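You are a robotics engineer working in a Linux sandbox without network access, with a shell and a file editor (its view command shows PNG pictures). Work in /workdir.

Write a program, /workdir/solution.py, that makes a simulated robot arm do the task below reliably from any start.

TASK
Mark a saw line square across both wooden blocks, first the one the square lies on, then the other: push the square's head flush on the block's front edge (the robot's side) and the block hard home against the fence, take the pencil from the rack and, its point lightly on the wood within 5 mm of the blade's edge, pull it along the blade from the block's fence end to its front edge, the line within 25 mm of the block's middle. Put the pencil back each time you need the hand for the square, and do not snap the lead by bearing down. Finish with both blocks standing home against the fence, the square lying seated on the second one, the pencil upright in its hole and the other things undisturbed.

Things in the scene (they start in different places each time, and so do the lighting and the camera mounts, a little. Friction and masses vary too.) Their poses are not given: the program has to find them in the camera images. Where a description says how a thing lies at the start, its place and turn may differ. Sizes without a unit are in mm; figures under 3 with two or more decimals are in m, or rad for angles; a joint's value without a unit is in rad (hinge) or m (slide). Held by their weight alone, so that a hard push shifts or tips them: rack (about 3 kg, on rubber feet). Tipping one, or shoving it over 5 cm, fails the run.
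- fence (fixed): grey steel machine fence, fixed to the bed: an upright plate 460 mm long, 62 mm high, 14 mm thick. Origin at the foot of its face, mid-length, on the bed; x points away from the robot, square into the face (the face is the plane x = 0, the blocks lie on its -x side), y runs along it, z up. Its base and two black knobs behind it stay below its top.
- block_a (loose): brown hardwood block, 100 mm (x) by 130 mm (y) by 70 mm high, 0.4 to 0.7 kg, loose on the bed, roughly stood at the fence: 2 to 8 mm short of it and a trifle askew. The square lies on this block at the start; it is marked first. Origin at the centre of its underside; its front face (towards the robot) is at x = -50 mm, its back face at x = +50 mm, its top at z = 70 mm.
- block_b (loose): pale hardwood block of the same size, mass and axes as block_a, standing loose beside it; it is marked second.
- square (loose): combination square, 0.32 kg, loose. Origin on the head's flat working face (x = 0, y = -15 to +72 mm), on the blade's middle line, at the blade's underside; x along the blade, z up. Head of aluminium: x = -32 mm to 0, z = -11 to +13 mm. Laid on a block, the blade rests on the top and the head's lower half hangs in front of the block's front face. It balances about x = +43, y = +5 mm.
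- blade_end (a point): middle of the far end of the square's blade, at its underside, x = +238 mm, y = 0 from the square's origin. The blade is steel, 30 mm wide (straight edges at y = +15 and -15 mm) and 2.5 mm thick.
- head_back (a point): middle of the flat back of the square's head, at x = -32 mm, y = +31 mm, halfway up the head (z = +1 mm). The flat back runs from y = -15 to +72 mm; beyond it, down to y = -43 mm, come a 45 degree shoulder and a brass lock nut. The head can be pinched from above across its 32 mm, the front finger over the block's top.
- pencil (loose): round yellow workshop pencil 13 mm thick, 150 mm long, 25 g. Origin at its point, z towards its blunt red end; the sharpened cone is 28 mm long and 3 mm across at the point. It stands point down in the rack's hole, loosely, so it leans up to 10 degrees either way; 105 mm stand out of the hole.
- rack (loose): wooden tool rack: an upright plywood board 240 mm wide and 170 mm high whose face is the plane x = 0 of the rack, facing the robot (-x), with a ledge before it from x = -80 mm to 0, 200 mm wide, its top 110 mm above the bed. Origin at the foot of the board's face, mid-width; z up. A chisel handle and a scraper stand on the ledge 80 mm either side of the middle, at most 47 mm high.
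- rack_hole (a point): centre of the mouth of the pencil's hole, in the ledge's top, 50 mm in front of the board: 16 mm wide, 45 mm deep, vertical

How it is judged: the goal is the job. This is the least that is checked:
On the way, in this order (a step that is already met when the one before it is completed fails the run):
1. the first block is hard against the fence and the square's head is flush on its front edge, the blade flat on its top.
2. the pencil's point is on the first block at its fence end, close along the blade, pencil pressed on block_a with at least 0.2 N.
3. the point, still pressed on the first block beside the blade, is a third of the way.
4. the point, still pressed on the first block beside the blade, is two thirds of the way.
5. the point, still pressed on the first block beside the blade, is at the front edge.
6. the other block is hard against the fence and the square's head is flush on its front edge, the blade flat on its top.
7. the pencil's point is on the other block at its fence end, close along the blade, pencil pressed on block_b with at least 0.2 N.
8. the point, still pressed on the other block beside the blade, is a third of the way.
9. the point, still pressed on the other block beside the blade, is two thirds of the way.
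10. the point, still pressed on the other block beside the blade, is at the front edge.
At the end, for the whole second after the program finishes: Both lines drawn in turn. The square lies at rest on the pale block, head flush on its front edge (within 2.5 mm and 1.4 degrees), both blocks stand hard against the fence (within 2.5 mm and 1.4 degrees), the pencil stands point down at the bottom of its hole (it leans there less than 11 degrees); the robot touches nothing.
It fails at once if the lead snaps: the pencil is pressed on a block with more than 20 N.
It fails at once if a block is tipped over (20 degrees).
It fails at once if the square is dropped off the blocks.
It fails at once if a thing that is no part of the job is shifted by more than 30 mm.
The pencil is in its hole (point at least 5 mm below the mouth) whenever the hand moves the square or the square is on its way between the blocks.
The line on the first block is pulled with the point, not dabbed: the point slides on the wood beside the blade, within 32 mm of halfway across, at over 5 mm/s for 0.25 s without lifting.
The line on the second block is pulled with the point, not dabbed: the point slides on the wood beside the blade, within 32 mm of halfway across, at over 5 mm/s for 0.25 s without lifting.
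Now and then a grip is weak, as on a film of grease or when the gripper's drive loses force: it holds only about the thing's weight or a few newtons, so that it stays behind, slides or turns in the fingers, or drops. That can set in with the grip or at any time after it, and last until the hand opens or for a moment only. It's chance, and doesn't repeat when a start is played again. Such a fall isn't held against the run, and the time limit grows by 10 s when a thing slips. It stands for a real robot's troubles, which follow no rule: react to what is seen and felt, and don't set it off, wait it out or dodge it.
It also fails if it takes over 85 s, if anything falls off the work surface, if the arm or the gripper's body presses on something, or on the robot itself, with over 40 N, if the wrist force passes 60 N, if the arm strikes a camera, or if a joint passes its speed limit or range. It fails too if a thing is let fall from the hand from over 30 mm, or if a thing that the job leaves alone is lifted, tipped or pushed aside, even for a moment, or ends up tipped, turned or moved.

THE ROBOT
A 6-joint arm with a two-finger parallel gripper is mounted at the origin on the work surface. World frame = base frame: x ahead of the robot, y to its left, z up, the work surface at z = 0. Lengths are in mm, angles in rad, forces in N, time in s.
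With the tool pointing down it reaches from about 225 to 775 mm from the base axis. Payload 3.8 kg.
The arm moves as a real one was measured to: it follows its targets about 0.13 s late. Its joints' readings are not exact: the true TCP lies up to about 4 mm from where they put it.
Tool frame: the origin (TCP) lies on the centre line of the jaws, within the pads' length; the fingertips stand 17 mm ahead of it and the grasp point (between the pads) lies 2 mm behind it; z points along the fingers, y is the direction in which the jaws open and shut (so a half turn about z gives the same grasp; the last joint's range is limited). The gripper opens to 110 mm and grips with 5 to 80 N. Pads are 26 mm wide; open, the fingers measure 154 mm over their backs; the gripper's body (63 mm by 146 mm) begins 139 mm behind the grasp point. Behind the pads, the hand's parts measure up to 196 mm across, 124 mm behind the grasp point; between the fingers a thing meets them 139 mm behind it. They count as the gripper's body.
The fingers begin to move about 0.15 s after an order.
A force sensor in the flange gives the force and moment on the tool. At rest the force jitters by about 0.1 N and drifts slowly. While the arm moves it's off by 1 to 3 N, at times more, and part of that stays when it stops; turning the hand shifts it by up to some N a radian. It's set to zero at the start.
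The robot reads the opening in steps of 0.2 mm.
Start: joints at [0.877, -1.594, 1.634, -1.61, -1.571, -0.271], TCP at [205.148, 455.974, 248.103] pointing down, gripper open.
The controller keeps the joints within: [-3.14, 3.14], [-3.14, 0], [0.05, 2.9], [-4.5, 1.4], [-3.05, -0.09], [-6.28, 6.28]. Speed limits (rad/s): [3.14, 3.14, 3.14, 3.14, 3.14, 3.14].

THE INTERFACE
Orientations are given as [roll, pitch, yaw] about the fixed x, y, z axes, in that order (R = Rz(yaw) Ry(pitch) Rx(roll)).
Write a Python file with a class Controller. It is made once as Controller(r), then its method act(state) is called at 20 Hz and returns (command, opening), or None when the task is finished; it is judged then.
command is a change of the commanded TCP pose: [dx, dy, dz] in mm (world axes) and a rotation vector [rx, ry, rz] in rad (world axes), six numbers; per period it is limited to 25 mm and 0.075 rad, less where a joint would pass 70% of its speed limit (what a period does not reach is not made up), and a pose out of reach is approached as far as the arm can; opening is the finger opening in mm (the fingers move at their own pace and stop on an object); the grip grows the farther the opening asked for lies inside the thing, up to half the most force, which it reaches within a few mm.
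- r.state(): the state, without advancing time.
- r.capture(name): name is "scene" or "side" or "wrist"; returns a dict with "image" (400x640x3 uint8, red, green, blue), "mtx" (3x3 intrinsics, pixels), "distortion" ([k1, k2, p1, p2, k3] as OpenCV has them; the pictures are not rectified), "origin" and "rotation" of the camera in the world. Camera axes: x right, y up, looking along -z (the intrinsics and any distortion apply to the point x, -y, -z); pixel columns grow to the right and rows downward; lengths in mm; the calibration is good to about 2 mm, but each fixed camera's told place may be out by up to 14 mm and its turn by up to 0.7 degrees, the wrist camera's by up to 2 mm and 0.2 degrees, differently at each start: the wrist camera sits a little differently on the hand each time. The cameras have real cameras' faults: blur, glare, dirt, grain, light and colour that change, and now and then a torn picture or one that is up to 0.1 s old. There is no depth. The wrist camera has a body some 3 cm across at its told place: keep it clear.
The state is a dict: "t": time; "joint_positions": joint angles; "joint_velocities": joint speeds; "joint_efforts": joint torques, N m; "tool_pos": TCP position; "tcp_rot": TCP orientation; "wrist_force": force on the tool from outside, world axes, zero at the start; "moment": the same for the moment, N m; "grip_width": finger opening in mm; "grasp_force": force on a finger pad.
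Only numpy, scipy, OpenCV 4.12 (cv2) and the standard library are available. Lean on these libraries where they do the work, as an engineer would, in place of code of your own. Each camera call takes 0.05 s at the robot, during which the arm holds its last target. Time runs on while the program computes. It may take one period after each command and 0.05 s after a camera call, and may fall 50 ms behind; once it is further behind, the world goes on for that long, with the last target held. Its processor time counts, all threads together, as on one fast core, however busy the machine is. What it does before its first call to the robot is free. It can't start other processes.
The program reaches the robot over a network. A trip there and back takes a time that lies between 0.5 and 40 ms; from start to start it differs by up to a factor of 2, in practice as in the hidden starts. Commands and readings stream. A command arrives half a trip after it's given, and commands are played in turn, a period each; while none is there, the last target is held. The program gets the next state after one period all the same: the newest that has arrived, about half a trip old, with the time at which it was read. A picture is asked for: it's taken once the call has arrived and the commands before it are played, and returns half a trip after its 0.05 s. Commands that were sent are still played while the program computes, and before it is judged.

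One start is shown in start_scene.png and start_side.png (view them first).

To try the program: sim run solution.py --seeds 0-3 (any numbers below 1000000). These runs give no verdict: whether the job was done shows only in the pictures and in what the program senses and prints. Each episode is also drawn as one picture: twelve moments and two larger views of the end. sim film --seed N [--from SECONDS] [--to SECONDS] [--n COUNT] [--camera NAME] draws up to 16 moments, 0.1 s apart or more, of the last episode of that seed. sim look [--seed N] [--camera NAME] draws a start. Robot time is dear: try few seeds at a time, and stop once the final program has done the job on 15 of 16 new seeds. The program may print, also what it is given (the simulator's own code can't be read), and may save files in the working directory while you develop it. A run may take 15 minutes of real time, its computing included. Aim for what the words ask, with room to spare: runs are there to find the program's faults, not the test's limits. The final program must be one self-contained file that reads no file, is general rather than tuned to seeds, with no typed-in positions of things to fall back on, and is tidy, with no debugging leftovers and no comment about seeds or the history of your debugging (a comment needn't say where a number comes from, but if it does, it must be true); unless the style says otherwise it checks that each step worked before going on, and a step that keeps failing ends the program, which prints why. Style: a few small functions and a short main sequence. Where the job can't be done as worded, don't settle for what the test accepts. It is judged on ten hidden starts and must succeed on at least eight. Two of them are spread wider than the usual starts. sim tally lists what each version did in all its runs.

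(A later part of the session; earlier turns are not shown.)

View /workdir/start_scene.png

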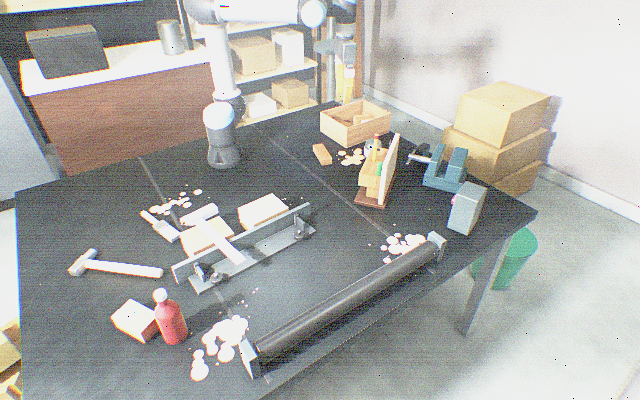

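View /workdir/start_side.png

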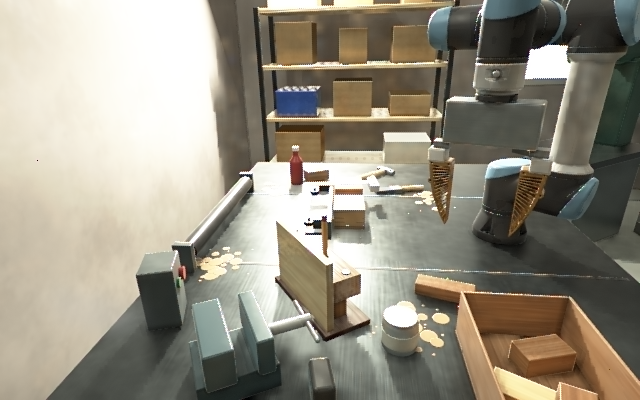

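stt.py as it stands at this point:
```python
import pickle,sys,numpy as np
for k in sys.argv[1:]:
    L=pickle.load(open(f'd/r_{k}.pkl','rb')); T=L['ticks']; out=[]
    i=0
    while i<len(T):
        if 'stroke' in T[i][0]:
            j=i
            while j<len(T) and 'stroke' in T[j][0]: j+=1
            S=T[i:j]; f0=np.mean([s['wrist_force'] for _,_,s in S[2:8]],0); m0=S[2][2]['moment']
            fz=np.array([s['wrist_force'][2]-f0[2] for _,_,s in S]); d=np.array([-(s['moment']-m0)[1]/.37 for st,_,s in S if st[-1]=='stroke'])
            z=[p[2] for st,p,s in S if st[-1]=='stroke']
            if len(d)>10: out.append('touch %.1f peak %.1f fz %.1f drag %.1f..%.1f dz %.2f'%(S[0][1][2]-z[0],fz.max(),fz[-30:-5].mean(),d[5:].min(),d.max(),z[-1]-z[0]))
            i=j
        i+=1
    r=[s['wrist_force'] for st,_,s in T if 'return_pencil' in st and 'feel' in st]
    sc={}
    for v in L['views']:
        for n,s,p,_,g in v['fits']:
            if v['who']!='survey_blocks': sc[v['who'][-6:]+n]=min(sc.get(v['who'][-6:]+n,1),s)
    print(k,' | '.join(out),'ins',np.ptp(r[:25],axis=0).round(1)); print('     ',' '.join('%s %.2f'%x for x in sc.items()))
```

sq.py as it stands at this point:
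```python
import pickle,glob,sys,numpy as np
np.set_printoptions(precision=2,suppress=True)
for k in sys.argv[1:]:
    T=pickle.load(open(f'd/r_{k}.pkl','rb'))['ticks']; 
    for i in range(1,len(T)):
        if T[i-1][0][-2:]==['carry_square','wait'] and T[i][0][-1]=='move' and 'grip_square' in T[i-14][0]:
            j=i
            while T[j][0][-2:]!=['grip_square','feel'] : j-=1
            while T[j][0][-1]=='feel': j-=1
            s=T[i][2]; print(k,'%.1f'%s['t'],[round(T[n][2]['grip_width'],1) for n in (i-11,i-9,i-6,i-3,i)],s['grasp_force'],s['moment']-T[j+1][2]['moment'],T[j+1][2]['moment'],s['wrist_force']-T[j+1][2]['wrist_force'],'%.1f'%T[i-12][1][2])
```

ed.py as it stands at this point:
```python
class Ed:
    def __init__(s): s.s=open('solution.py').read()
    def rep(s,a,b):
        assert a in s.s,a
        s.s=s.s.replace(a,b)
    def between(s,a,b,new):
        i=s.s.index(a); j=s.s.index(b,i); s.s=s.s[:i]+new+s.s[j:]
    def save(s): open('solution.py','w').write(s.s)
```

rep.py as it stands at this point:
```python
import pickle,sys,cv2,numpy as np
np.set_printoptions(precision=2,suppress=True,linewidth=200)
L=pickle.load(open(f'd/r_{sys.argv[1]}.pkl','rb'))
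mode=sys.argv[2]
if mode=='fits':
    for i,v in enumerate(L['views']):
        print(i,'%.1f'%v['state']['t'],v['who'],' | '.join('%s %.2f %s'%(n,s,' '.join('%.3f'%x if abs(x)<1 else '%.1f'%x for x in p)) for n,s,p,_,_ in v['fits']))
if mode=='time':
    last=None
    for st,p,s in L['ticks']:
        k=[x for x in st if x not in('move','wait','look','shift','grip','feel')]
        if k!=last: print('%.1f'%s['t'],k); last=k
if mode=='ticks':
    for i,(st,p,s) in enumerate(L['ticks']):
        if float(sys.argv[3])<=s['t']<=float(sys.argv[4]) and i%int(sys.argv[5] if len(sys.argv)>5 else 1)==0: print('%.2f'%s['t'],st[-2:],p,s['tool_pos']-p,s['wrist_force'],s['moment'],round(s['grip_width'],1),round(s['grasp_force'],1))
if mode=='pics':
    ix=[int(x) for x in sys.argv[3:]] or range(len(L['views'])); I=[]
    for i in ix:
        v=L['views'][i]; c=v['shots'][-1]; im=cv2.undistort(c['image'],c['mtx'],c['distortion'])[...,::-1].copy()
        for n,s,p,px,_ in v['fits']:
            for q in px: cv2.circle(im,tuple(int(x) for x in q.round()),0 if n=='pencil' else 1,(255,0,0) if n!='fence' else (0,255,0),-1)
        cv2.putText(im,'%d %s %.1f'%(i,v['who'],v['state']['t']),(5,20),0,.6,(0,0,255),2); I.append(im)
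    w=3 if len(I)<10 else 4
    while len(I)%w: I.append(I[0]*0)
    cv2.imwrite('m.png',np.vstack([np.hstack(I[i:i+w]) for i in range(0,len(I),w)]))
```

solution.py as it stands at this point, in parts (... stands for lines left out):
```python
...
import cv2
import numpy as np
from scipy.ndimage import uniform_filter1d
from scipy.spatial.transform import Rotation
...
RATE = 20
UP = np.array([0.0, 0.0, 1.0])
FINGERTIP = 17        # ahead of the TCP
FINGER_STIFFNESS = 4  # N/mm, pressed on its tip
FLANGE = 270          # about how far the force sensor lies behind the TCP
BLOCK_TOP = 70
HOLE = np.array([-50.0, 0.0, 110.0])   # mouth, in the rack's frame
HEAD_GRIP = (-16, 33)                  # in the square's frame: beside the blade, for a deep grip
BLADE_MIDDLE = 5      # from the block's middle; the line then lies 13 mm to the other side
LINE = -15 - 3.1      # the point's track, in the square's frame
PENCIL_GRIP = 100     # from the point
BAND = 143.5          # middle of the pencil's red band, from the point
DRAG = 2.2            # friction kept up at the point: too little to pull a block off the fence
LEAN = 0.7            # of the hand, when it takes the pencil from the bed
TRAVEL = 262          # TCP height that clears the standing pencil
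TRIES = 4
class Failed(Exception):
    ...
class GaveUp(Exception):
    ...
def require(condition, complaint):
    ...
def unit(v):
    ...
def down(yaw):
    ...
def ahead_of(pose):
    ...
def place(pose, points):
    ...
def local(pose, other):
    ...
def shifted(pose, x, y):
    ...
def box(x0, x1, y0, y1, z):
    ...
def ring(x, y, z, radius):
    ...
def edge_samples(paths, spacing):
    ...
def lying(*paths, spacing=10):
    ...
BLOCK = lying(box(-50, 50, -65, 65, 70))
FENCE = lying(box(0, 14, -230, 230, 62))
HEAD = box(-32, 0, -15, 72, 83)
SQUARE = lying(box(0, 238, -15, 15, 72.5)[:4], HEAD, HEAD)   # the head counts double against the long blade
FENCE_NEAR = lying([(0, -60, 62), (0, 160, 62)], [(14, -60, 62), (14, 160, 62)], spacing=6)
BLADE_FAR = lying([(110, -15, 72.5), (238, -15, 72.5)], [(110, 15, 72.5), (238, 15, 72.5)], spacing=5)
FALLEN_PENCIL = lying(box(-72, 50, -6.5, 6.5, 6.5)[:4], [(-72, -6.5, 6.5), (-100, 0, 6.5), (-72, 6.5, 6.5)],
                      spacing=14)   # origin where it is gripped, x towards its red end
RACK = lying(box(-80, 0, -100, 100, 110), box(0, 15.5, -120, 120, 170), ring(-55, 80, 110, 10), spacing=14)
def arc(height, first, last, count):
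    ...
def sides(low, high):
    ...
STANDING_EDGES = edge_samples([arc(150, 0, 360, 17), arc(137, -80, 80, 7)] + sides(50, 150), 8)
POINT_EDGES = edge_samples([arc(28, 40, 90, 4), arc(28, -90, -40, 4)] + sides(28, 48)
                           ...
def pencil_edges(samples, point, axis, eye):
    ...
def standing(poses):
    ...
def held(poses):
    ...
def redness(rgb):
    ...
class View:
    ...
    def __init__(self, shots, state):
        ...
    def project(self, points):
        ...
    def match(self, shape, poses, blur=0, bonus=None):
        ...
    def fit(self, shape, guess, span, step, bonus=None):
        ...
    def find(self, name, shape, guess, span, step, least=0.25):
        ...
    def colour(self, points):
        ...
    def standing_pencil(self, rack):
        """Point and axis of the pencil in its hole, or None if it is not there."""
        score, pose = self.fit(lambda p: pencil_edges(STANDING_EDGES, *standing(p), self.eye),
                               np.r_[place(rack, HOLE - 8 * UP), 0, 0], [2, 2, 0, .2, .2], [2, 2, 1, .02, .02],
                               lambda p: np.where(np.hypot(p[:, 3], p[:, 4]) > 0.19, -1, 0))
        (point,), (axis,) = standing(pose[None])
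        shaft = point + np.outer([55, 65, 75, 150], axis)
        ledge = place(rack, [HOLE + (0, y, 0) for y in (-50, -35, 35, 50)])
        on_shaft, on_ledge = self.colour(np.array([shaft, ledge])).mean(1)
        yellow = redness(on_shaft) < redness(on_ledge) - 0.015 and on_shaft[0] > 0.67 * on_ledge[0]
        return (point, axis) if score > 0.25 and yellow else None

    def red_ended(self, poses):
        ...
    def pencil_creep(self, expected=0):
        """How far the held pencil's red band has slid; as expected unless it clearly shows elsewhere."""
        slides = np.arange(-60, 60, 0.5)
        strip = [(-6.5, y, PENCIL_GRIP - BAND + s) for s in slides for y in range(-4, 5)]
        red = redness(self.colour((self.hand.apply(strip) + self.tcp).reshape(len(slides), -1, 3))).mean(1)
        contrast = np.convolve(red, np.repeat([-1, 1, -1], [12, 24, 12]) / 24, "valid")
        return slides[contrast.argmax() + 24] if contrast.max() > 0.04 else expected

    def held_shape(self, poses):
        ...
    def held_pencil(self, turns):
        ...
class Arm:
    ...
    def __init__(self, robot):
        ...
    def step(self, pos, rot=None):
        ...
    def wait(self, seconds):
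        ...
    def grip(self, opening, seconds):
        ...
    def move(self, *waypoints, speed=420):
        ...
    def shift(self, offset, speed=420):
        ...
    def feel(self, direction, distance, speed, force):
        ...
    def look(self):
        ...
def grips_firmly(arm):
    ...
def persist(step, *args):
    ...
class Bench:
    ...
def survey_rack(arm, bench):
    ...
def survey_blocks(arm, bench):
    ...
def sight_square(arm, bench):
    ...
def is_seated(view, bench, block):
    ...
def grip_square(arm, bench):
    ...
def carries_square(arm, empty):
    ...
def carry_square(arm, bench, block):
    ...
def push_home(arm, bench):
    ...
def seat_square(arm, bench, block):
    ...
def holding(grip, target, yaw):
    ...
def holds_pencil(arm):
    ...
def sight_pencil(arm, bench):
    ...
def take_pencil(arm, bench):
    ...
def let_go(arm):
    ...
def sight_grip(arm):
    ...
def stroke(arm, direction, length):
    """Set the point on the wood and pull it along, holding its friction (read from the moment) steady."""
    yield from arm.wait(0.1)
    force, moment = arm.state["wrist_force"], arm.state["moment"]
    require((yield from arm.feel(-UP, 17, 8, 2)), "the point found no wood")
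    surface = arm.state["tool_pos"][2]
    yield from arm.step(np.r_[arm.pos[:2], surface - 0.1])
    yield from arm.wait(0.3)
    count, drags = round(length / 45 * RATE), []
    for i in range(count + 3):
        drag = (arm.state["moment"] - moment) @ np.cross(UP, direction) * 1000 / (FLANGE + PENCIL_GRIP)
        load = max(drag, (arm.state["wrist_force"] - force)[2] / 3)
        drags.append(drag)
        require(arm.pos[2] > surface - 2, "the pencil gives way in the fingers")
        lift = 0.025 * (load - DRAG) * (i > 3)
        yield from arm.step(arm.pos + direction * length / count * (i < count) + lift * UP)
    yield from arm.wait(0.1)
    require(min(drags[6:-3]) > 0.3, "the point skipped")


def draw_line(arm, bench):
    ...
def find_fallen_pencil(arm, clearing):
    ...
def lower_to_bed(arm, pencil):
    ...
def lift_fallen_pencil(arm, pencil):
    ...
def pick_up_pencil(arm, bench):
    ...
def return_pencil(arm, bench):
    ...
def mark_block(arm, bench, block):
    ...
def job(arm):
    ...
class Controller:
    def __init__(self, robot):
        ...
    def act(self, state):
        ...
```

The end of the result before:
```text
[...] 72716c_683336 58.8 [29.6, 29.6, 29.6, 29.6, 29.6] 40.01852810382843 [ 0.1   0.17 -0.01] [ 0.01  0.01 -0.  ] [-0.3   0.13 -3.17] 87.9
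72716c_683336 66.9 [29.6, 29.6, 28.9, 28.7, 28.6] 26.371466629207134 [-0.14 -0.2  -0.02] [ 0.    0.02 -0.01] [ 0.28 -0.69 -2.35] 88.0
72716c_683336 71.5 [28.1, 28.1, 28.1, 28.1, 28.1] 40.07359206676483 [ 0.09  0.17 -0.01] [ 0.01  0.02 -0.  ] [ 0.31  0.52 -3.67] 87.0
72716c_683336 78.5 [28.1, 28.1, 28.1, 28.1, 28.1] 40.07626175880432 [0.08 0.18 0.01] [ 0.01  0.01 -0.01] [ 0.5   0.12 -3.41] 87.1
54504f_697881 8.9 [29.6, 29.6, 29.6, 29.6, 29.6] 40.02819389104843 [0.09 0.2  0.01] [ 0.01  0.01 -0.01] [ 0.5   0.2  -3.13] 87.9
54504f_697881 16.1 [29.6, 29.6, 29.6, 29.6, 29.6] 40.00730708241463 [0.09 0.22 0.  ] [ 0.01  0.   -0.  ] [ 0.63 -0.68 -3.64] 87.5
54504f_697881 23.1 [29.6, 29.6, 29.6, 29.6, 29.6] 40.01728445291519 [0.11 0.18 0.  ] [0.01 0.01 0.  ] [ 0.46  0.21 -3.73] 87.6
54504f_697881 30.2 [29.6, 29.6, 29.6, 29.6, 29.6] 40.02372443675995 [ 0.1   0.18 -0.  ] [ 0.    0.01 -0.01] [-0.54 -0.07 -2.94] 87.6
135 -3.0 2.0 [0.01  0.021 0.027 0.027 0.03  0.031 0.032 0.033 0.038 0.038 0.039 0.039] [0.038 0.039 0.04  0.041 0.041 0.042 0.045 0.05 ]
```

```bash
cd /workdir; sed -i 's/contrast.max() > 0.04/contrast.max() > 0.05/; s/touch + 1.3/touch + 1.8/' solution.py; cat solution.py dev_tail.py > dev.py; sim run dev.py --seeds 200-205 | grep -v drawn, | tee o.txt; K=$(grep -o 'log .*' o.txt | cut -c5-); python3 stt.py $K | grep touch; python3 sq.py $K; python3 t6.py $K | cut -c1-50 | grep -v 'gap [1-3][0-9]\.'
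```

```text
seed 200: ran (59.48 s, 1.1 s of it while the program computed)
  peaks (forces smoothed over 0.04 s; joint_speed as a share of its limit): {'wrist_N': 26.2, 'joint_speed': 0.6}
  printed:
    [58.1] Both lines are drawn.
    [58.1] log 696b63_416702
seed 201: ran (61.06 s, 1.14 s of it while the program computed)
  peaks (forces smoothed over 0.04 s; joint_speed as a share of its limit): {'wrist_N': 28.9, 'joint_speed': 0.55}
  printed:
    [59.6] Both lines are drawn.
    [59.6] log 4f4a44_166646
seed 202: ran (61.76 s, 1.1 s of it while the program computed)
  peaks (forces smoothed over 0.04 s; joint_speed as a share of its limit): {'wrist_N': 28.54, 'joint_speed': 0.59}
  printed:
    [60.3] Both lines are drawn.
    [60.3] log 6d695e_1490
seed 203: ran (60.18 s, 1.12 s of it while the program computed)
  peaks (forces smoothed over 0.04 s; joint_speed as a share of its limit): {'wrist_N': 25.75, 'joint_speed': 0.53}
  printed:
    [58.7] Both lines are drawn.
    [58.7] log 615a55_611943
seed 204: ran (68.99 s, 1.23 s of it while the program computed)
  peaks (forces smoothed over 0.04 s; joint_speed as a share of its limit): {'wrist_N': 28.52, 'joint_speed': 0.57}
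  printed:
    [34.1] seat_square: the square did not come up with the hand
    [38.7] seat_square: the square did not come up with the hand
    [67.5] Both lines are drawn.
    [67.5] log 484540_281532
seed 205: ran (60.85 s, 1.1 s of it while the program computed)
  peaks (forces smoothed over 0.04 s; joint_speed as a share of its limit): {'wrist_N': 28.85, 'joint_speed': 0.58}
  printed:
    [59.4] Both lines are drawn.
    [59.4] log 746b66_728809
6 run
696b63_416702 touch 11.2 peak 5.9 fz 1.6 drag 1.6..2.4 dz -0.10 | touch 8.0 peak 4.3 fz 1.5 drag 1.2..2.4 dz -0.19 ins [0.9 1.3 1.5]
4f4a44_166646 touch 11.9 peak 5.0 fz 1.8 drag 1.2..2.4 dz -0.20 | touch 6.8 peak 5.0 fz 1.9 drag 1.1..2.4 dz -0.22 ins [1.  1.  1.1]
6d695e_1490 touch 12.0 peak 5.2 fz 1.7 drag 1.3..2.4 dz -0.17 | touch 10.0 peak 3.9 fz 1.9 drag 1.0..2.4 dz -0.31 ins [1.1 1.  0.9]
615a55_611943 touch 12.7 peak 5.2 fz 1.6 drag 1.4..2.4 dz -0.16 | touch 6.0 peak 5.5 fz 1.7 drag 1.6..2.4 dz -0.10 ins [1.6 0.8 1.2]
484540_281532 touch 6.3 peak 6.4 fz 1.5 drag 1.7..2.4 dz -0.04 | touch 11.0 peak 6.5 fz 1.6 drag 1.9..2.5 dz 0.05 ins [1.2 0.8 0.9]
746b66_728809 touch 12.4 peak 4.7 fz 1.7 drag 1.4..2.4 dz -0.13 | touch 11.2 peak 4.2 fz 1.6 drag 1.2..2.4 dz -0.20 ins [1.1 0.9 0.9]
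696b63_416702 8.2 [29.6, 29.6, 29.6, 29.6, 29.6] 40.01857057213783 [ 0.09  0.16 -0.01] [0.01 0.02 0.01] [ 0.01 -0.41 -3.22] 88.1
696b63_416702 33.5 [29.6, 29.6, 29.6, 29.6, 29.6] 40.00896021723747 [0.09 0.17 0.01] [0.01 0.   0.  ] [ 0.03 -0.26 -3.1 ] 88.2
4f4a44_166646 8.3 [29.6, 29.6, 29.6, 29.6, 29.6] 40.018774420022964 [0.08 0.18 0.01] [ 0.   -0.01  0.  ] [-0.02  0.25 -3.18] 88.3
4f4a44_166646 34.5 [29.6, 29.6, 29.6, 29.6, 29.6] 40.0122132897377 [0.07 0.19 0.  ] [ 0.01  0.   -0.01] [ 0.29  0.03 -3.44] 88.0
6d695e_1490 8.2 [29.6, 29.6, 29.4, 29.4, 29.4] 40.008199363946915 [ 0.08  0.19 -0.  ] [ 0.02  0.01 -0.01] [-0.53  0.38 -3.19] 88.4
6d695e_1490 36.4 [29.6, 29.6, 29.6, 29.6, 29.6] 40.01514986157417 [ 0.08  0.18 -0.  ] [ 0.02  0.01 -0.01] [-0.25 -0.05 -2.88] 88.1
615a55_611943 8.3 [29.6, 29.6, 29.6, 29.6, 29.6] 40.01707345247269 [ 0.07  0.2  -0.01] [ 0.04  0.02 -0.01] [-0.1   0.21 -3.47] 88.2
615a55_611943 34.1 [29.6, 29.6, 29.6, 29.6, 29.6] 40.02080261707306 [ 0.12  0.2  -0.  ] [ 0.01  0.01 -0.01] [ 0.1  -0.42 -3.69] 88.2
484540_281532 8.3 [29.6, 29.6, 29.6, 29.6, 29.6] 40.021650195121765 [0.07 0.2  0.  ] [-0.01 -0.01  0.01] [-0.31 -0.58 -3.06] 88.3
484540_281532 33.5 [29.6, 29.6, 29.7, 28.7, 27.7] 14.441900476813316 [-0.05 -0.08  0.02] [ 0.01  0.01 -0.  ] [-0.27 -0.7  -1.51] 88.3
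484540_281532 38.0 [28.1, 28.1, 28.1, 28.7, 28.9] 25.433889403939247 [-0.11 -0.08 -0.04] [-0.02  0.02  0.02] [ 0.16 -0.05 -1.13] 87.3
484540_281532 42.5 [28.1, 28.1, 28.1, 27.9, 27.9] 40.071252286434174 [0.08 0.19 0.01] [-0. -0.  0.] [-0.68  0.22 -3.32] 87.4
746b66_728809 8.3 [29.6, 29.6, 29.6, 29.6, 29.6] 39.98718470335007 [0.06 0.21 0.01] [ 0.03 -0.01 -0.  ] [-0.05  0.42 -3.16] 88.3
746b66_728809 34.2 [29.6, 29.6, 29.6, 29.6, 29.6] 39.985454231500626 [0.09 0.19 0.  ] [ 0.01 -0.   -0.01] [ 0.16  0.17 -3.13] 88.2
696b63_416702
  seat gap 0.4 new 0.5 (0.26) yaw -0.01 aside 5.4
  line: end tip [  3.36 -18.43] front-vs-end -0.33
  seat gap 0.8 new 0.8 (0.32) yaw -0.47 aside 4.9
  line: end tip [  3.45 -18.38] front-vs-end -0.29
  seat gap 0.9 new 0.8 (0.30) yaw -0.29 aside 4.2
4f4a44_166646
  seat gap 0.8 new 0.8 (0.32) yaw -0.01 aside 6.1
  line: end tip [  3.33 -18.45] front-vs-end -0.36
  seat gap 0.8 new 0.8 (0.34) yaw -0.04 aside 4.6
  line: end tip [  3.31 -18.51] front-vs-end -0.42
  seat gap 1.0 new 1.1 (0.34) yaw 0.12 aside 4.1
6d695e_1490
  seat gap 0.1 new 0.1 (0.36) yaw 0.22 aside 4.9
  line: end tip [  3.3 -18.2] front-vs-end -0.11 o
  seat gap 0.9 new 0.9 (0.33) yaw 0.04 aside 3.0
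  line: end tip [  3.33 -18.29] front-vs-end -0.18
  seat gap 1.0 new 1.0 (0.34) yaw 0.07 aside 2.9
615a55_611943
  seat gap 0.2 new 0.2 (0.30) yaw -0.06 aside 3.4
  line: end tip [  3.31 -18.52] front-vs-end -0.41
  seat gap 0.6 new 0.6 (0.36) yaw -0.50 aside 4.2
  line: end tip [  3.34 -18.32] front-vs-end -0.22
  seat gap 0.5 new 0.5 (0.36) yaw -0.38 aside 4.2
484540_281532
  seat gap 0.5 new 0.6 (0.36) yaw -0.26 aside 3.7
  line: end tip [  3.29 -18.22] front-vs-end -0.13
  seat gap 0.9 new 0.9 (0.39) yaw -0.28 aside 5.2
  line: end tip [  3.22 -17.93] front-vs-end 0.17 
  seat gap 1.2 new 1.2 (0.37) yaw -0.46 aside 5.6
746b66_728809
  seat gap 1.7 new 1.6 (0.38) yaw -0.68 aside 4.9
  line: end tip [  3.42 -18.73] front-vs-end -0.63
  seat gap 1.3 new 1.3 (0.33) yaw -0.07 aside 3.6
  line: end tip [  3.39 -18.68] front-vs-end -0.58
  seat gap 1.5 new 1.5 (0.32) yaw 0.04 aside 3.8
```

```bash
cd /workdir; sed -i 's/arm.feel(-UP, 17, 8, 2)/arm.feel(-UP, 20, 8, 2)/' solution.py; awk 'length>120{print FNR}' solution.py; python3 -m pyflakes solution.py 2>&1 | head; sim run solution.py --seeds 300-315 | grep -v '^  printed' | sed 's/(forces smoothed.*limit)//'
```

```text
seed 300: ran (60.03 s, 1.02 s of it while the program computed)
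  peaks : {'wrist_N': 22.8, 'joint_speed': 0.56}
    Both lines are drawn.
seed 301: ran (60.29 s, 1.02 s of it while the program computed)
  peaks : {'wrist_N': 24.56, 'joint_speed': 0.59}
    Both lines are drawn.
seed 302: ran (63.08 s, 1.05 s of it while the program computed)
  peaks : {'wrist_N': 29.54, 'joint_speed': 0.52}
    Both lines are drawn.
seed 303: ran (59.53 s, 1.02 s of it while the program computed)
  peaks : {'wrist_N': 21.98, 'joint_speed': 0.57}
    Both lines are drawn.
seed 304: ran (60.31 s, 1.05 s of it while the program computed)
  peaks : {'wrist_N': 22.79, 'joint_speed': 0.58}
    Both lines are drawn.
seed 305: ran (60.19 s, 1.08 s of it while the program computed)
  peaks : {'wrist_N': 26.98, 'joint_speed': 0.56}
    Both lines are drawn.
seed 306: ran (64.61 s, 1.15 s of it while the program computed)
  peaks : {'wrist_N': 25.01, 'joint_speed': 0.52}
    take_pencil: the pencil did not come up with the hand
    Both lines are drawn.
seed 307: ran (61.36 s, 1.07 s of it while the program computed)
  peaks : {'wrist_N': 27.32, 'joint_speed': 0.53}
    Both lines are drawn.
seed 308: ran (58.71 s, 1.05 s of it while the program computed)
  peaks : {'wrist_N': 28.56, 'joint_speed': 0.59}
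    Both lines are drawn.
seed 309: ran (60.88 s, 1.07 s of it while the program computed)
  peaks : {'wrist_N': 25.8, 'joint_speed': 0.57}
    Both lines are drawn.
seed 310: ran (59.57 s, 1.03 s of it while the program computed)
  peaks : {'wrist_N': 23.17, 'joint_speed': 0.6}
    Both lines are drawn.
seed 311: ran (59.57 s, 0.97 s of it while the program computed)
  peaks : {'wrist_N': 29.27, 'joint_speed': 0.55}
    Both lines are drawn.
seed 312: ran (74.23 s, 1.15 s of it while the program computed)
  peaks : {'wrist_N': 26.22, 'joint_speed': 0.54}
    mark_block: the pencil has slipped in the fingers
    take_pencil: the pencil did not come up with the hand
    Both lines are drawn.
seed 313: ran (70.38 s, 1.09 s of it while the program computed)
  peaks : {'wrist_N': 28.42, 'joint_speed': 0.58}
    seat_square: the square did not come up with the hand
    seat_square: the square did not come up with the hand
    Both lines are drawn.
seed 314: ran (18.04 s, 0.87 s of it while the program computed)
  peaks : {'wrist_N': 23.98, 'joint_speed': 0.61}
    take_pencil: the pencil is not seen in its hole
    take_pencil: the pencil is not seen in its hole
    take_pencil: the pencil is not seen in its hole
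    take_pencil: the pencil is not seen in its hole
    Stopped: take_pencil failed 4 times
seed 315: ran (63.55 s, 1.07 s of it while the program computed)
  peaks : {'wrist_N': 26.66, 'joint_speed': 0.61}
    take_pencil: the pencil did not come up with the hand
    Both lines are drawn.
seed 300 drawn, picture: /workdir/pics/film_61_300.png
seed 301 drawn, picture: /workdir/pics/film_61_301.png
seed 302 drawn, picture: /workdir/pics/film_61_302.png
seed 303 drawn, picture: /workdir/pics/film_61_303.png
seed 304 drawn, picture: /workdir/pics/film_61_304.png
seed 305 drawn, picture: /workdir/pics/film_61_305.png
seed 306 drawn, picture: /workdir/pics/film_61_306.png
seed 307 drawn, picture: /workdir/pics/film_61_307.png
seed 308 drawn, picture: /workdir/pics/film_61_308.png
seed 309 drawn, picture: /workdir/pics/film_61_309.png
seed 310 drawn, picture: /workdir/pics/film_61_310.png
seed 311 drawn, picture: /workdir/pics/film_61_311.png
seed 312 drawn, picture: /workdir/pics/film_61_312.png
seed 313 drawn, picture: /workdir/pics/film_61_313.png
seed 314 drawn, picture: /workdir/pics/film_61_314.png
seed 315 drawn, picture: /workdir/pics/film_61_315.png
16 run
```

```bash
cd /workdir; python3 -c "
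import cv2,numpy as np
I=[cv2.resize(cv2.imread(f'pics/film_61_{s}.png')[675:],(800,300)) for s in range(300,316)]
for s,i in zip(range(300,316),I): cv2.putText(i,str(s),(330,25),0,.8,(0,0,255),2)
I+=[I[0]*0]*2
cv2.imwrite('m2.png',np.vstack([np.hstack(I[k:k+3]) for k in range(0,18,3)]))"
cat > short_tail.py <<'E'

def job(arm):
    bench = Bench()
    yield from persist(survey_rack, arm, bench)
    bench.level = -1
    print((yield from sight_pencil(arm, bench)))
E
cat solution.py short_tail.py dev_tail.py > devs.py; sim run devs.py --seeds 314 | tee o.txt; K=$(grep -o 'log .*' o.txt | cut -c5-); python3 rep.py $K fits; python3 rep.py $K pics; python3 - $K <<'E'
from solution import *
import pickle,sys
v=pickle.load(open(f'd/r_{sys.argv[1]}.pkl','rb'))['views'][-1]; w=View(v['shots'],v['state']); r=v['fits'][0][2]
(p,),(a,)=standing(v['fits'][1][2][None]); c=w.colour(np.array([p+np.outer([55,65,75,150],a),place(r,[HOLE+(0,y,0) for y in (-50,-35,35,50)])])); print(c,redness(c.mean(1)))
E
```

View /workdir/m.png

View /workdir/m2.png

```text
seed 314: ran (4.09 s, 0.26 s of it while the program computed)
  peaks (forces smoothed over 0.04 s; joint_speed as a share of its limit): {'wrist_N': 2.58, 'joint_speed': 0.36}
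  printed:
    [2.7] None
    [2.7] log 8d8d8c_778761
seed 314 drawn, picture: /workdir/pics/film_62_314.png
1 run
0 1.4 survey_rack rack 0.58 429.8 443.3 0.571 0.000
1 2.7 sight_pencil rack 0.41 428.5 443.9 0.570 -1.0 | pencil 0.41 386.7 418.8 101.0 -0.000 -0.023
[[[247. 202. 145.]
  [248. 206. 149.]
  [245. 204. 151.]
  [255. 253. 229.]]

 [[255. 238. 209.]
  [253. 235. 216.]
  [255. 234. 198.]
  [255. 233. 196.]]] [-0.02298417 -0.01484294]
```

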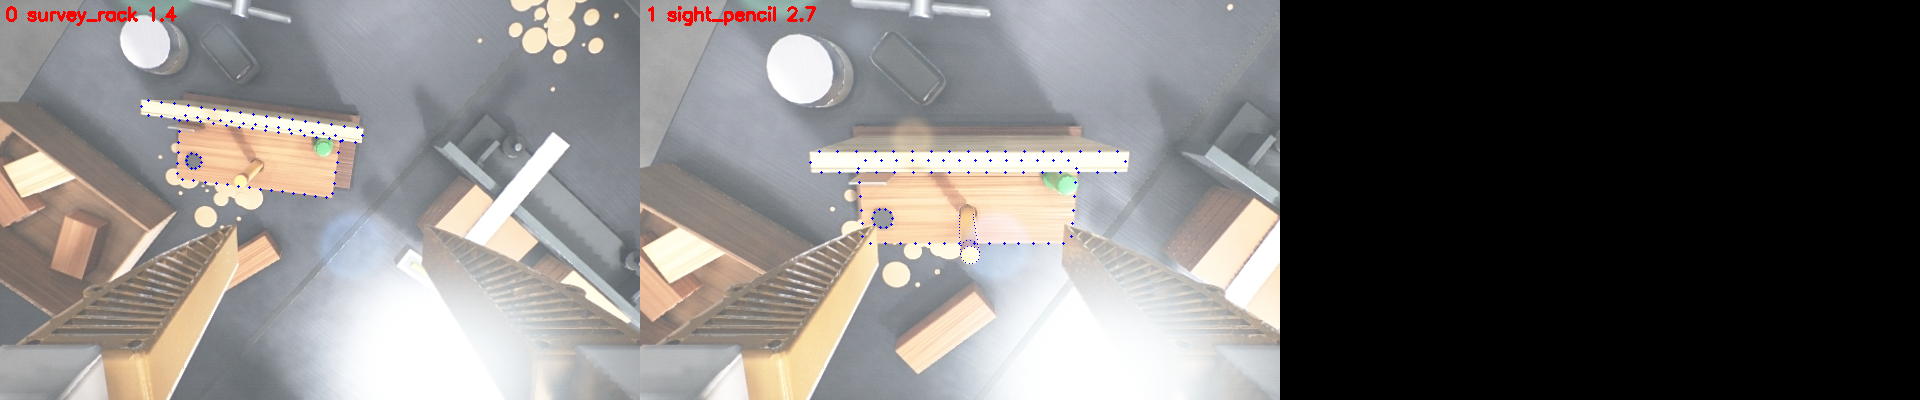

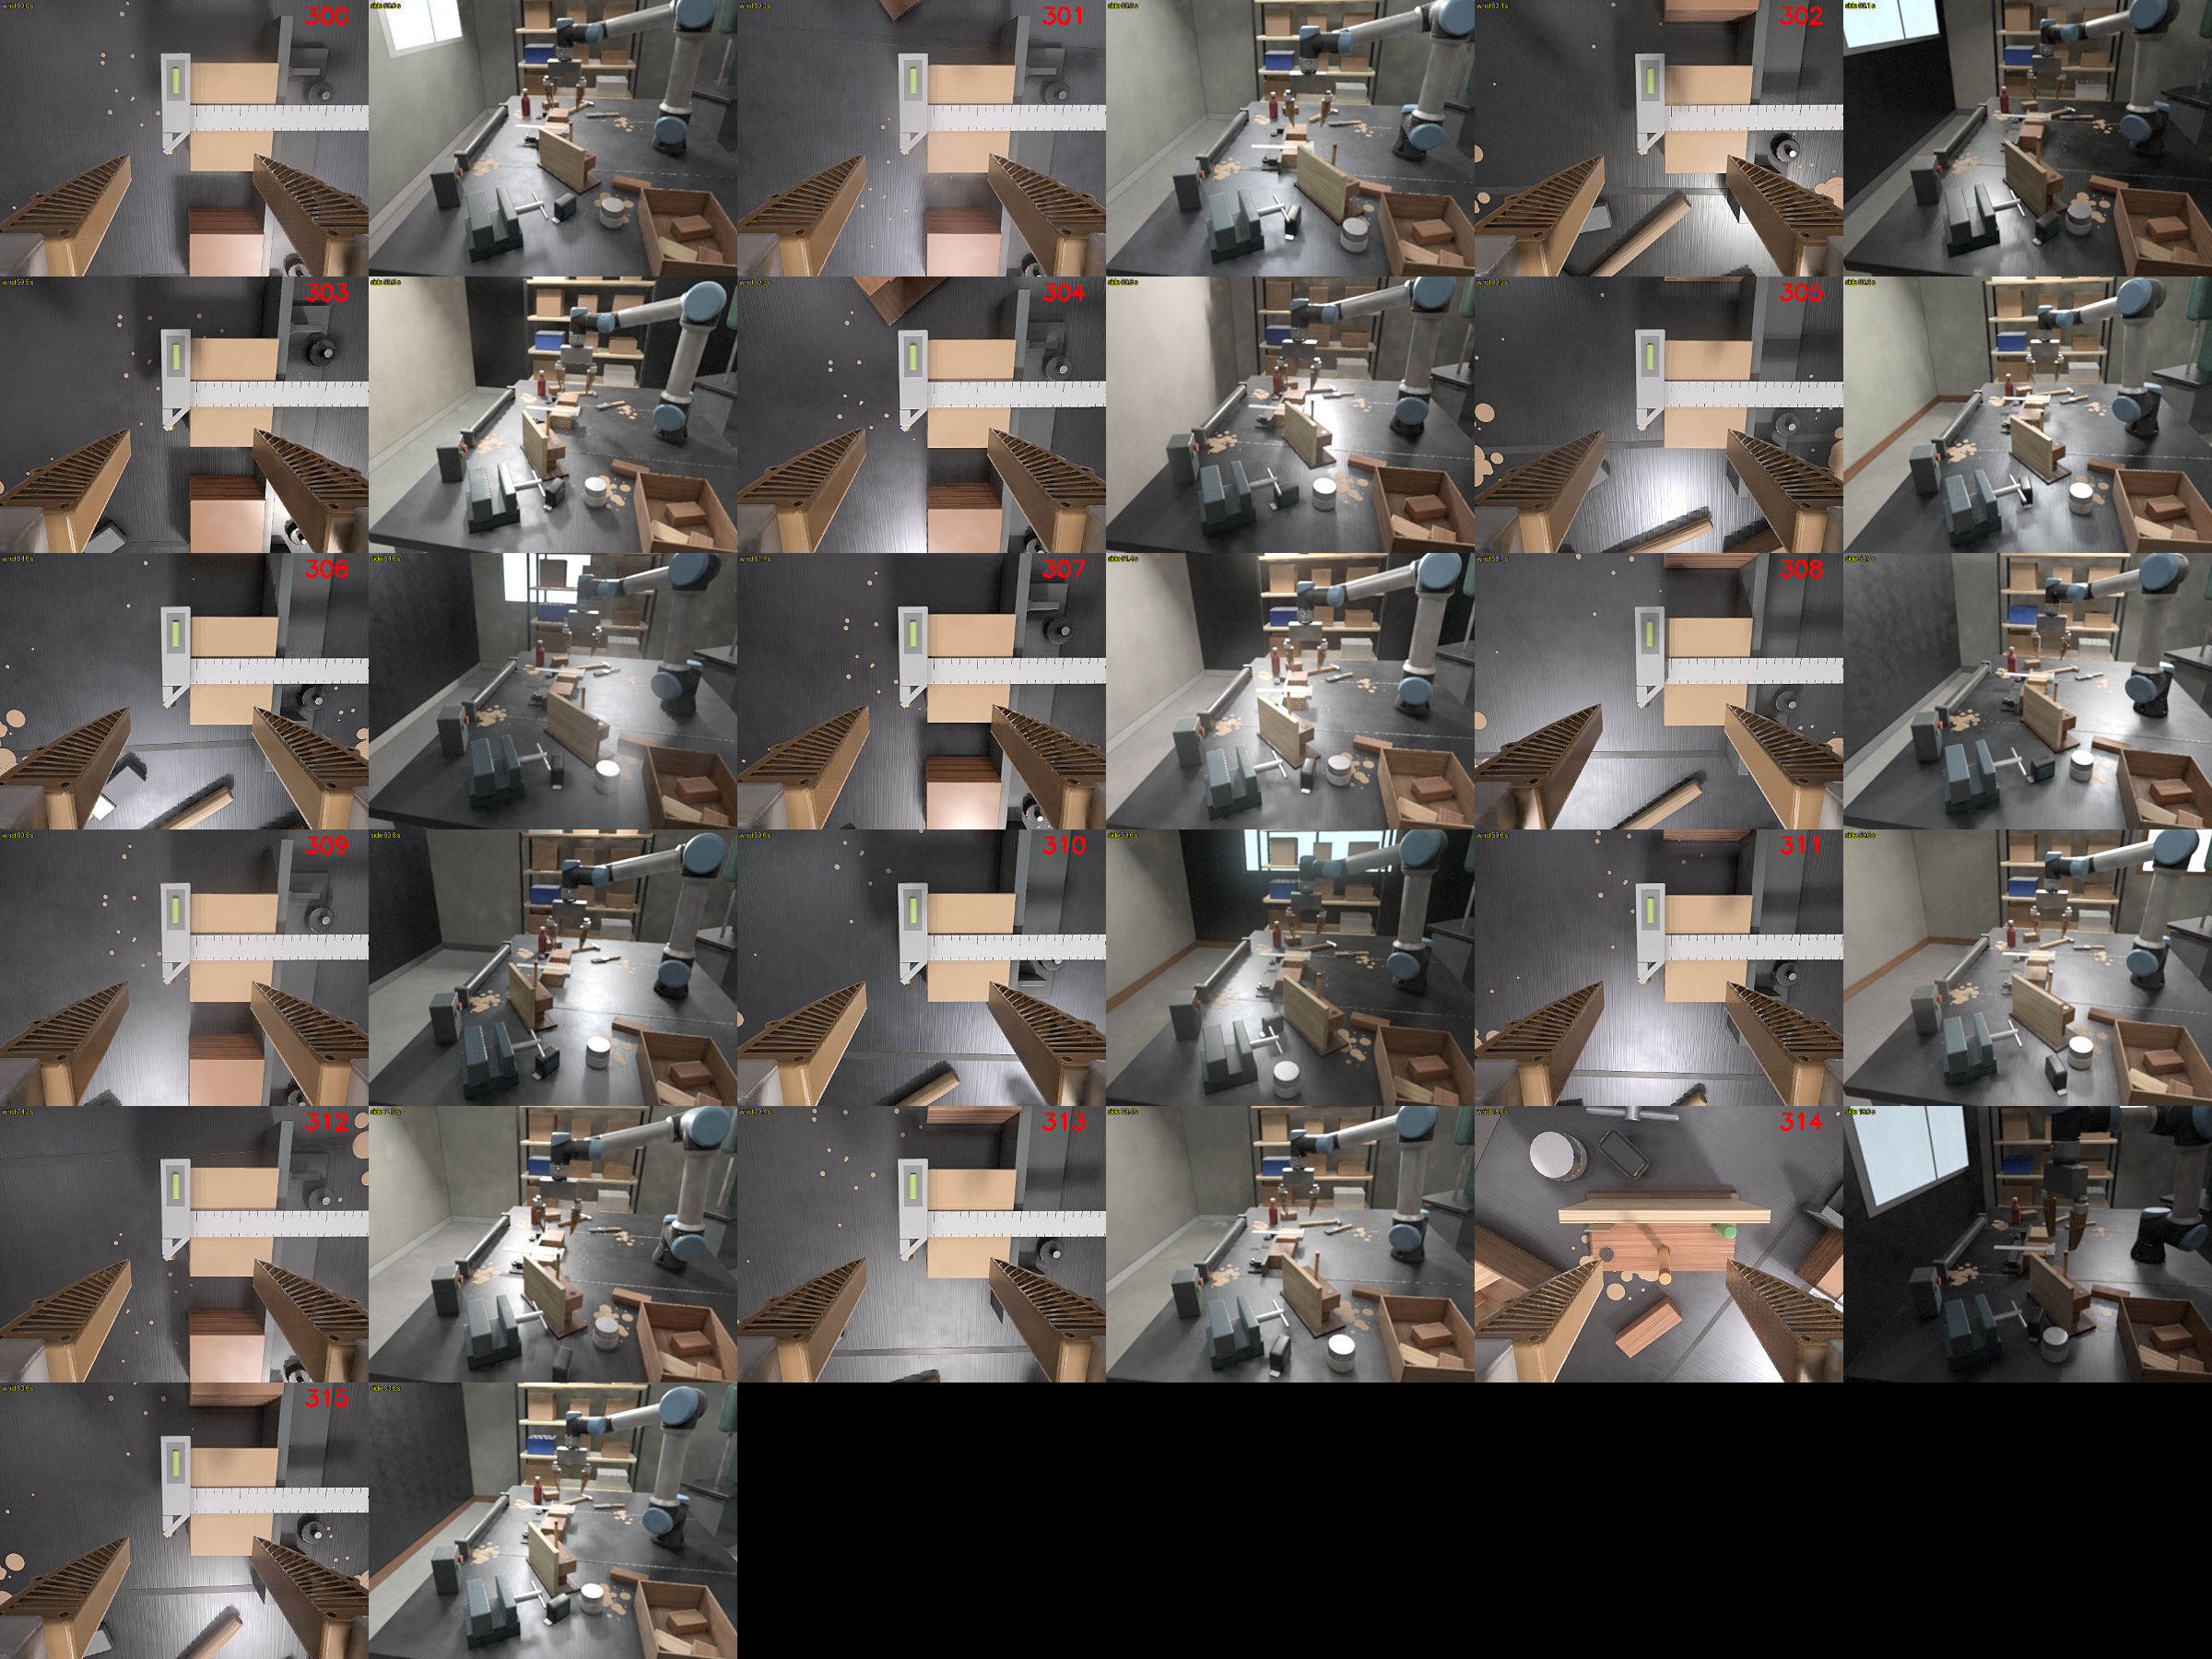

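```bash
cd /workdir; python3 - <<'E'
from ed import Ed
e=Ed()
e.rep('''        yellow = redness(on_shaft) < redness(on_ledge) - 0.015 and on_shaft[0] > 0.67 * on_ledge[0]
        return (point, axis) if score > 0.25 and yellow else None''','''        empty = on_shaft[0] < 0.67 * on_ledge[0] or redness(on_shaft) > redness(on_ledge) + 0.02   # dark, brown hole
        return (point, axis) if score > 0.25 and not empty else None''')
e.save()
from solution import *
import pickle,glob,collections
C=collections.Counter()
for f in glob.glob('d/r_*'):
    L=pickle.load(open(f,'rb')); drop=any('dropped'==m for m in L['msg']); o=''
    for v in L['views']:
        if v['who']=='sight_pencil': o+='Y' if View(v['shots'],v['state']).standing_pencil(v['fits'][0][2]) else 'n'
    if drop: print(f,o)
    else: C.update(o)
print(C)
E
awk 'length>120{print FNR}' solution.py; sim run solution.py --seeds 314 | grep -v '^  printed'; sim run solution.py --seeds 400-402 | grep -v '^  printed'; sim tally | tail -8
```

```text
d/r_686961_594000.pkl Ynnnn
d/r_b7a69d_843120.pkl YnY
d/r_686961_692494.pkl Ynnn
d/r_54504f_422800.pkl YnY
d/r_72716c_199341.pkl Ynnnn
d/r_72716c_484347.pkl YYnY
d/r_b7a69d_866981.pkl YnY
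d/r_b7a69d_858809.pkl Yn
d/r_686961_753039.pkl Yn
d/r_686961_305635.pkl YnY
d/r_72716c_2033.pkl YYnnnn
d/r_72716c_616915.pkl Ynnn
Counter({'Y': 76})
seed 314: ran (61.09 s, 1.05 s of it while the program computed)
  peaks (forces smoothed over 0.04 s; joint_speed as a share of its limit): {'wrist_N': 28.51, 'joint_speed': 0.61}
    Both lines are drawn.
seed 314 drawn, picture: /workdir/pics/film_63_314.png
1 run
seed 400: ran (61.51 s, 0.92 s of it while the program computed)
  peaks (forces smoothed over 0.04 s; joint_speed as a share of its limit): {'wrist_N': 23.79, 'joint_speed': 0.56}
    Both lines are drawn.
seed 401: ran (70.69 s, 1.11 s of it while the program computed)
  peaks (forces smoothed over 0.04 s; joint_speed as a share of its limit): {'wrist_N': 23.39, 'joint_speed': 0.58}
    mark_block: the pencil has slipped in the fingers
    Both lines are drawn.
seed 402: ran (61.47 s, 1.06 s of it while the program computed)
  peaks (forces smoothed over 0.04 s; joint_speed as a share of its limit): {'wrist_N': 25.17, 'joint_speed': 0.5}
    Both lines are drawn.
seed 400 drawn, picture: /workdir/pics/film_66_400.png
seed 401 drawn, picture: /workdir/pics/film_66_401.png
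seed 402 drawn, picture: /workdir/pics/film_66_402.png
3 run
version 9, devdrop.py: 3 runs, on seeds 0-2; peak wrist force 9 N, highest fall 115 mm, largest shift of a thing to be left alone 0 mm
version 10, devdrop.py: 3 runs, on seeds 1-3; peak wrist force 5 N, highest fall 4 mm, largest shift of a thing to be left alone 0 mm
version 11, devdrop.py: 1 runs, on seeds 2; peak wrist force 6 N, highest fall 4 mm, largest shift of a thing to be left alone 0 mm
version 12, dev.py: 4 runs, on seeds 100-103; peak wrist force 28 N, highest fall 5 mm, largest shift of a thing to be left alone 0 mm
version 13, dev.py: 6 runs, on seeds 200-205; peak wrist force 29 N, highest fall 5 mm, largest shift of a thing to be left alone 0 mm
version 14, solution.py: 16 runs, on seeds 300-315; peak wrist force 30 N, highest fall 6 mm, largest shift of a thing to be left alone 0 mm
version 15, devs.py: 1 runs, on seeds 314; peak wrist force 3 N, highest fall 0 mm, largest shift of a thing to be left alone 0 mm
version 16, solution.py as it stands: 4 runs, on seeds 314,400-402; peak wrist force 28 N, highest fall 4 mm, largest shift of a thing to be left alone 0 mm
```

```bash
cd /workdir; sim tally | head -9; python3 -c "
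import cv2,numpy as np
cv2.imwrite('m.png',np.hstack([cv2.imread(f'pics/film_66_401.png'),np.vstack([cv2.resize(cv2.imread(f)[675:],(1000,375)) for f in ('pics/film_63_314.png','pics/film_66_400.png','pics/film_66_402.png')])]))"; rm -rf __pycache__; grep -n "open(\|pickle\|dbg\|seed" solution.py; wc -l solution.py
```

View /workdir/m.png

```text
versions 1-4: 11 runs
version 5, dev.py: 4 runs, on seeds 2-5; peak wrist force 27 N, highest fall 6 mm, largest shift of a thing to be left alone 0 mm
version 6, dev.py: 8 runs, on seeds 6-13; peak wrist force 29 N, highest fall 5 mm, largest shift of a thing to be left alone 0 mm
version 7, devdrop.py: 2 runs, on seeds 0-1; peak wrist force 5 N, highest fall 4 mm, largest shift of a thing to be left alone 0 mm
version 8, devdrop.py: 3 runs, on seeds 0-2; peak wrist force 18 N, highest fall 122 mm, largest shift of a thing to be left alone 0 mm
version 9, devdrop.py: 3 runs, on seeds 0-2; peak wrist force 9 N, highest fall 115 mm, largest shift of a thing to be left alone 0 mm
version 10, devdrop.py: 3 runs, on seeds 1-3; peak wrist force 5 N, highest fall 4 mm, largest shift of a thing to be left alone 0 mm
version 11, devdrop.py: 1 runs, on seeds 2; peak wrist force 6 N, highest fall 4 mm, largest shift of a thing to be left alone 0 mm
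version 12, dev.py: 4 runs, on seeds 100-103; peak wrist force 28 N, highest fall 5 mm, largest shift of a thing to be left alone 0 mm
665 solution.py
```

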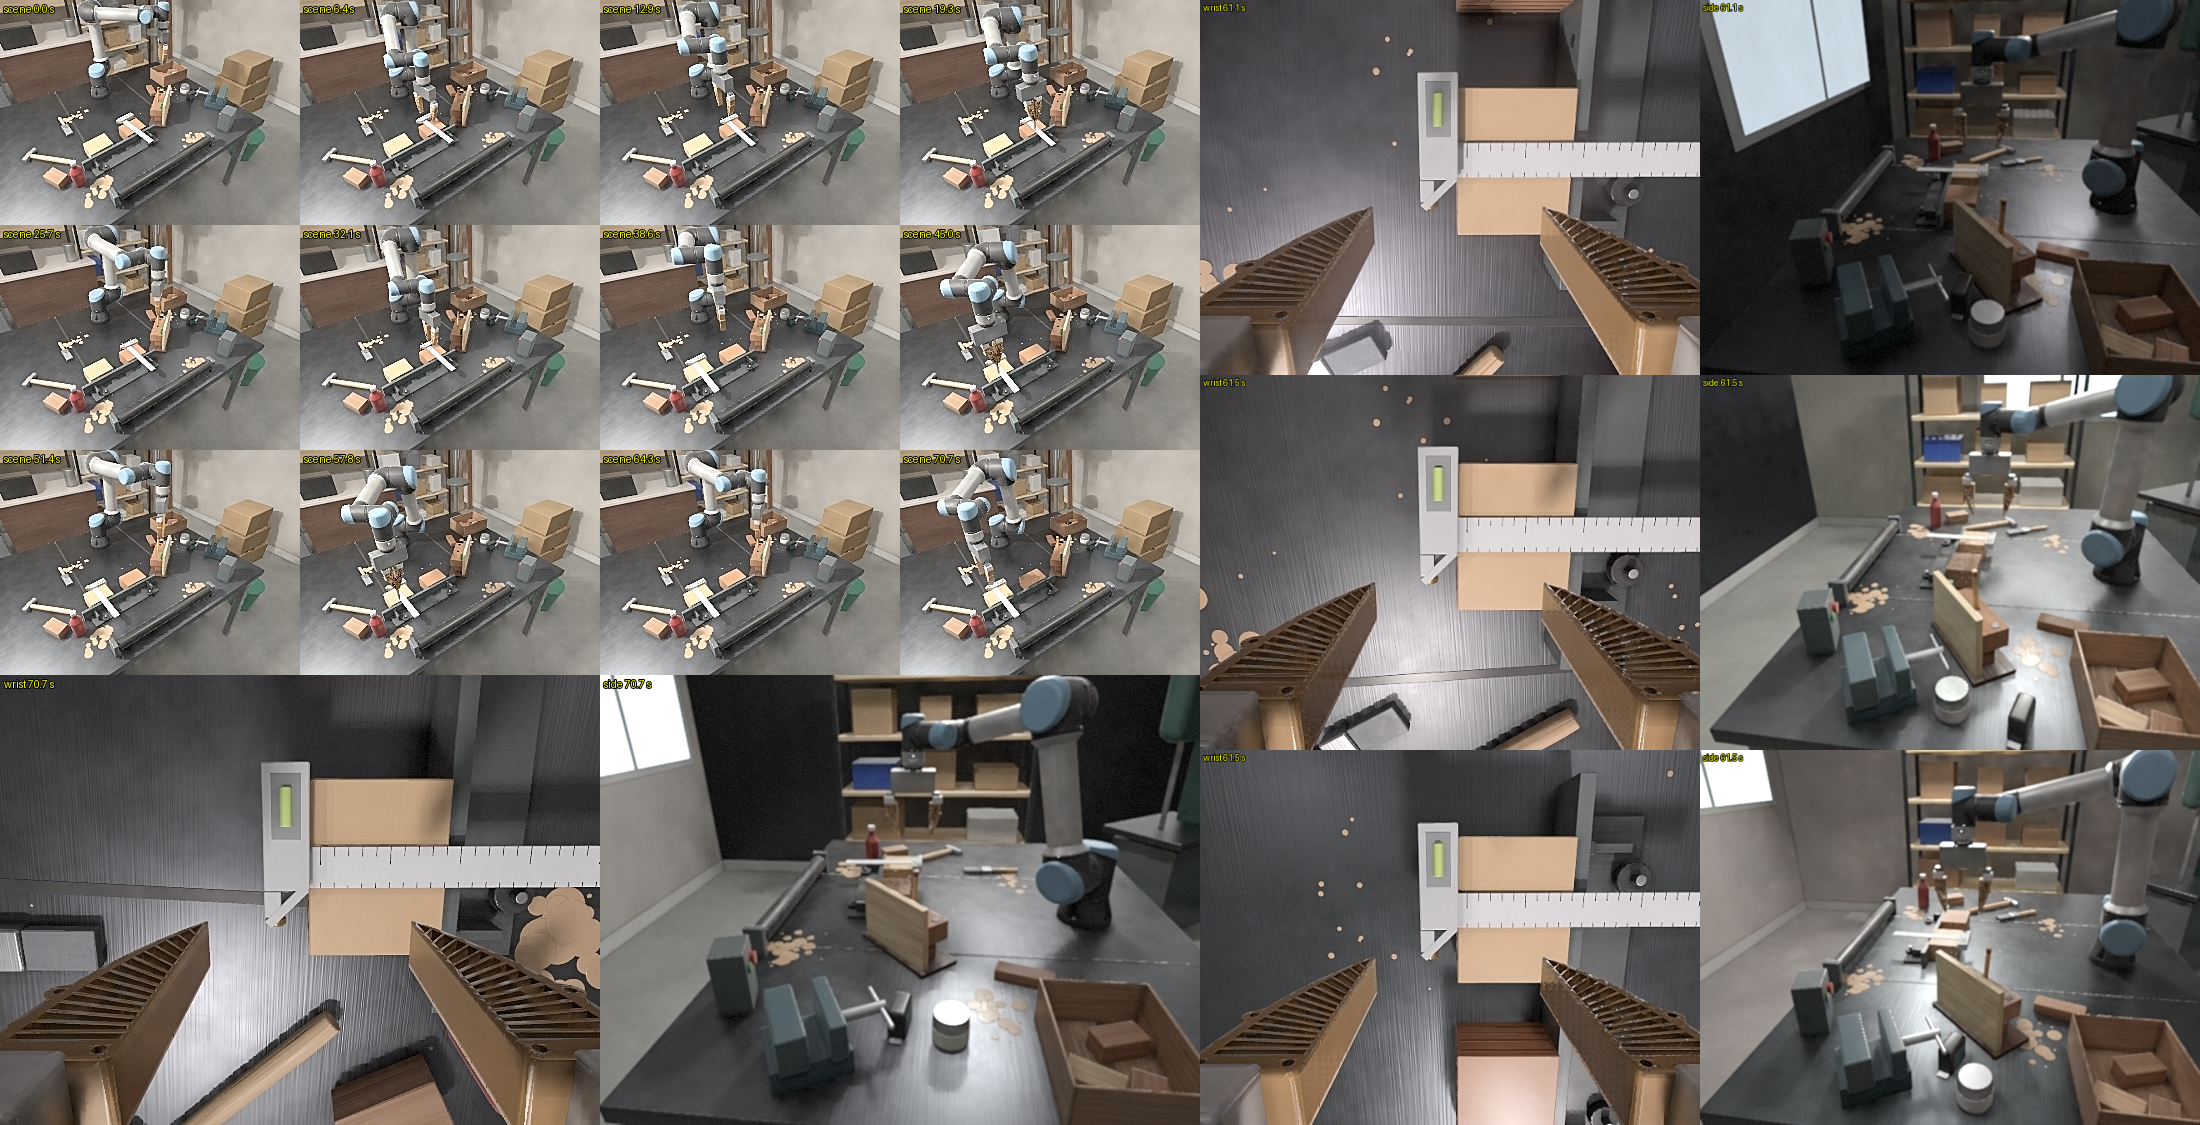

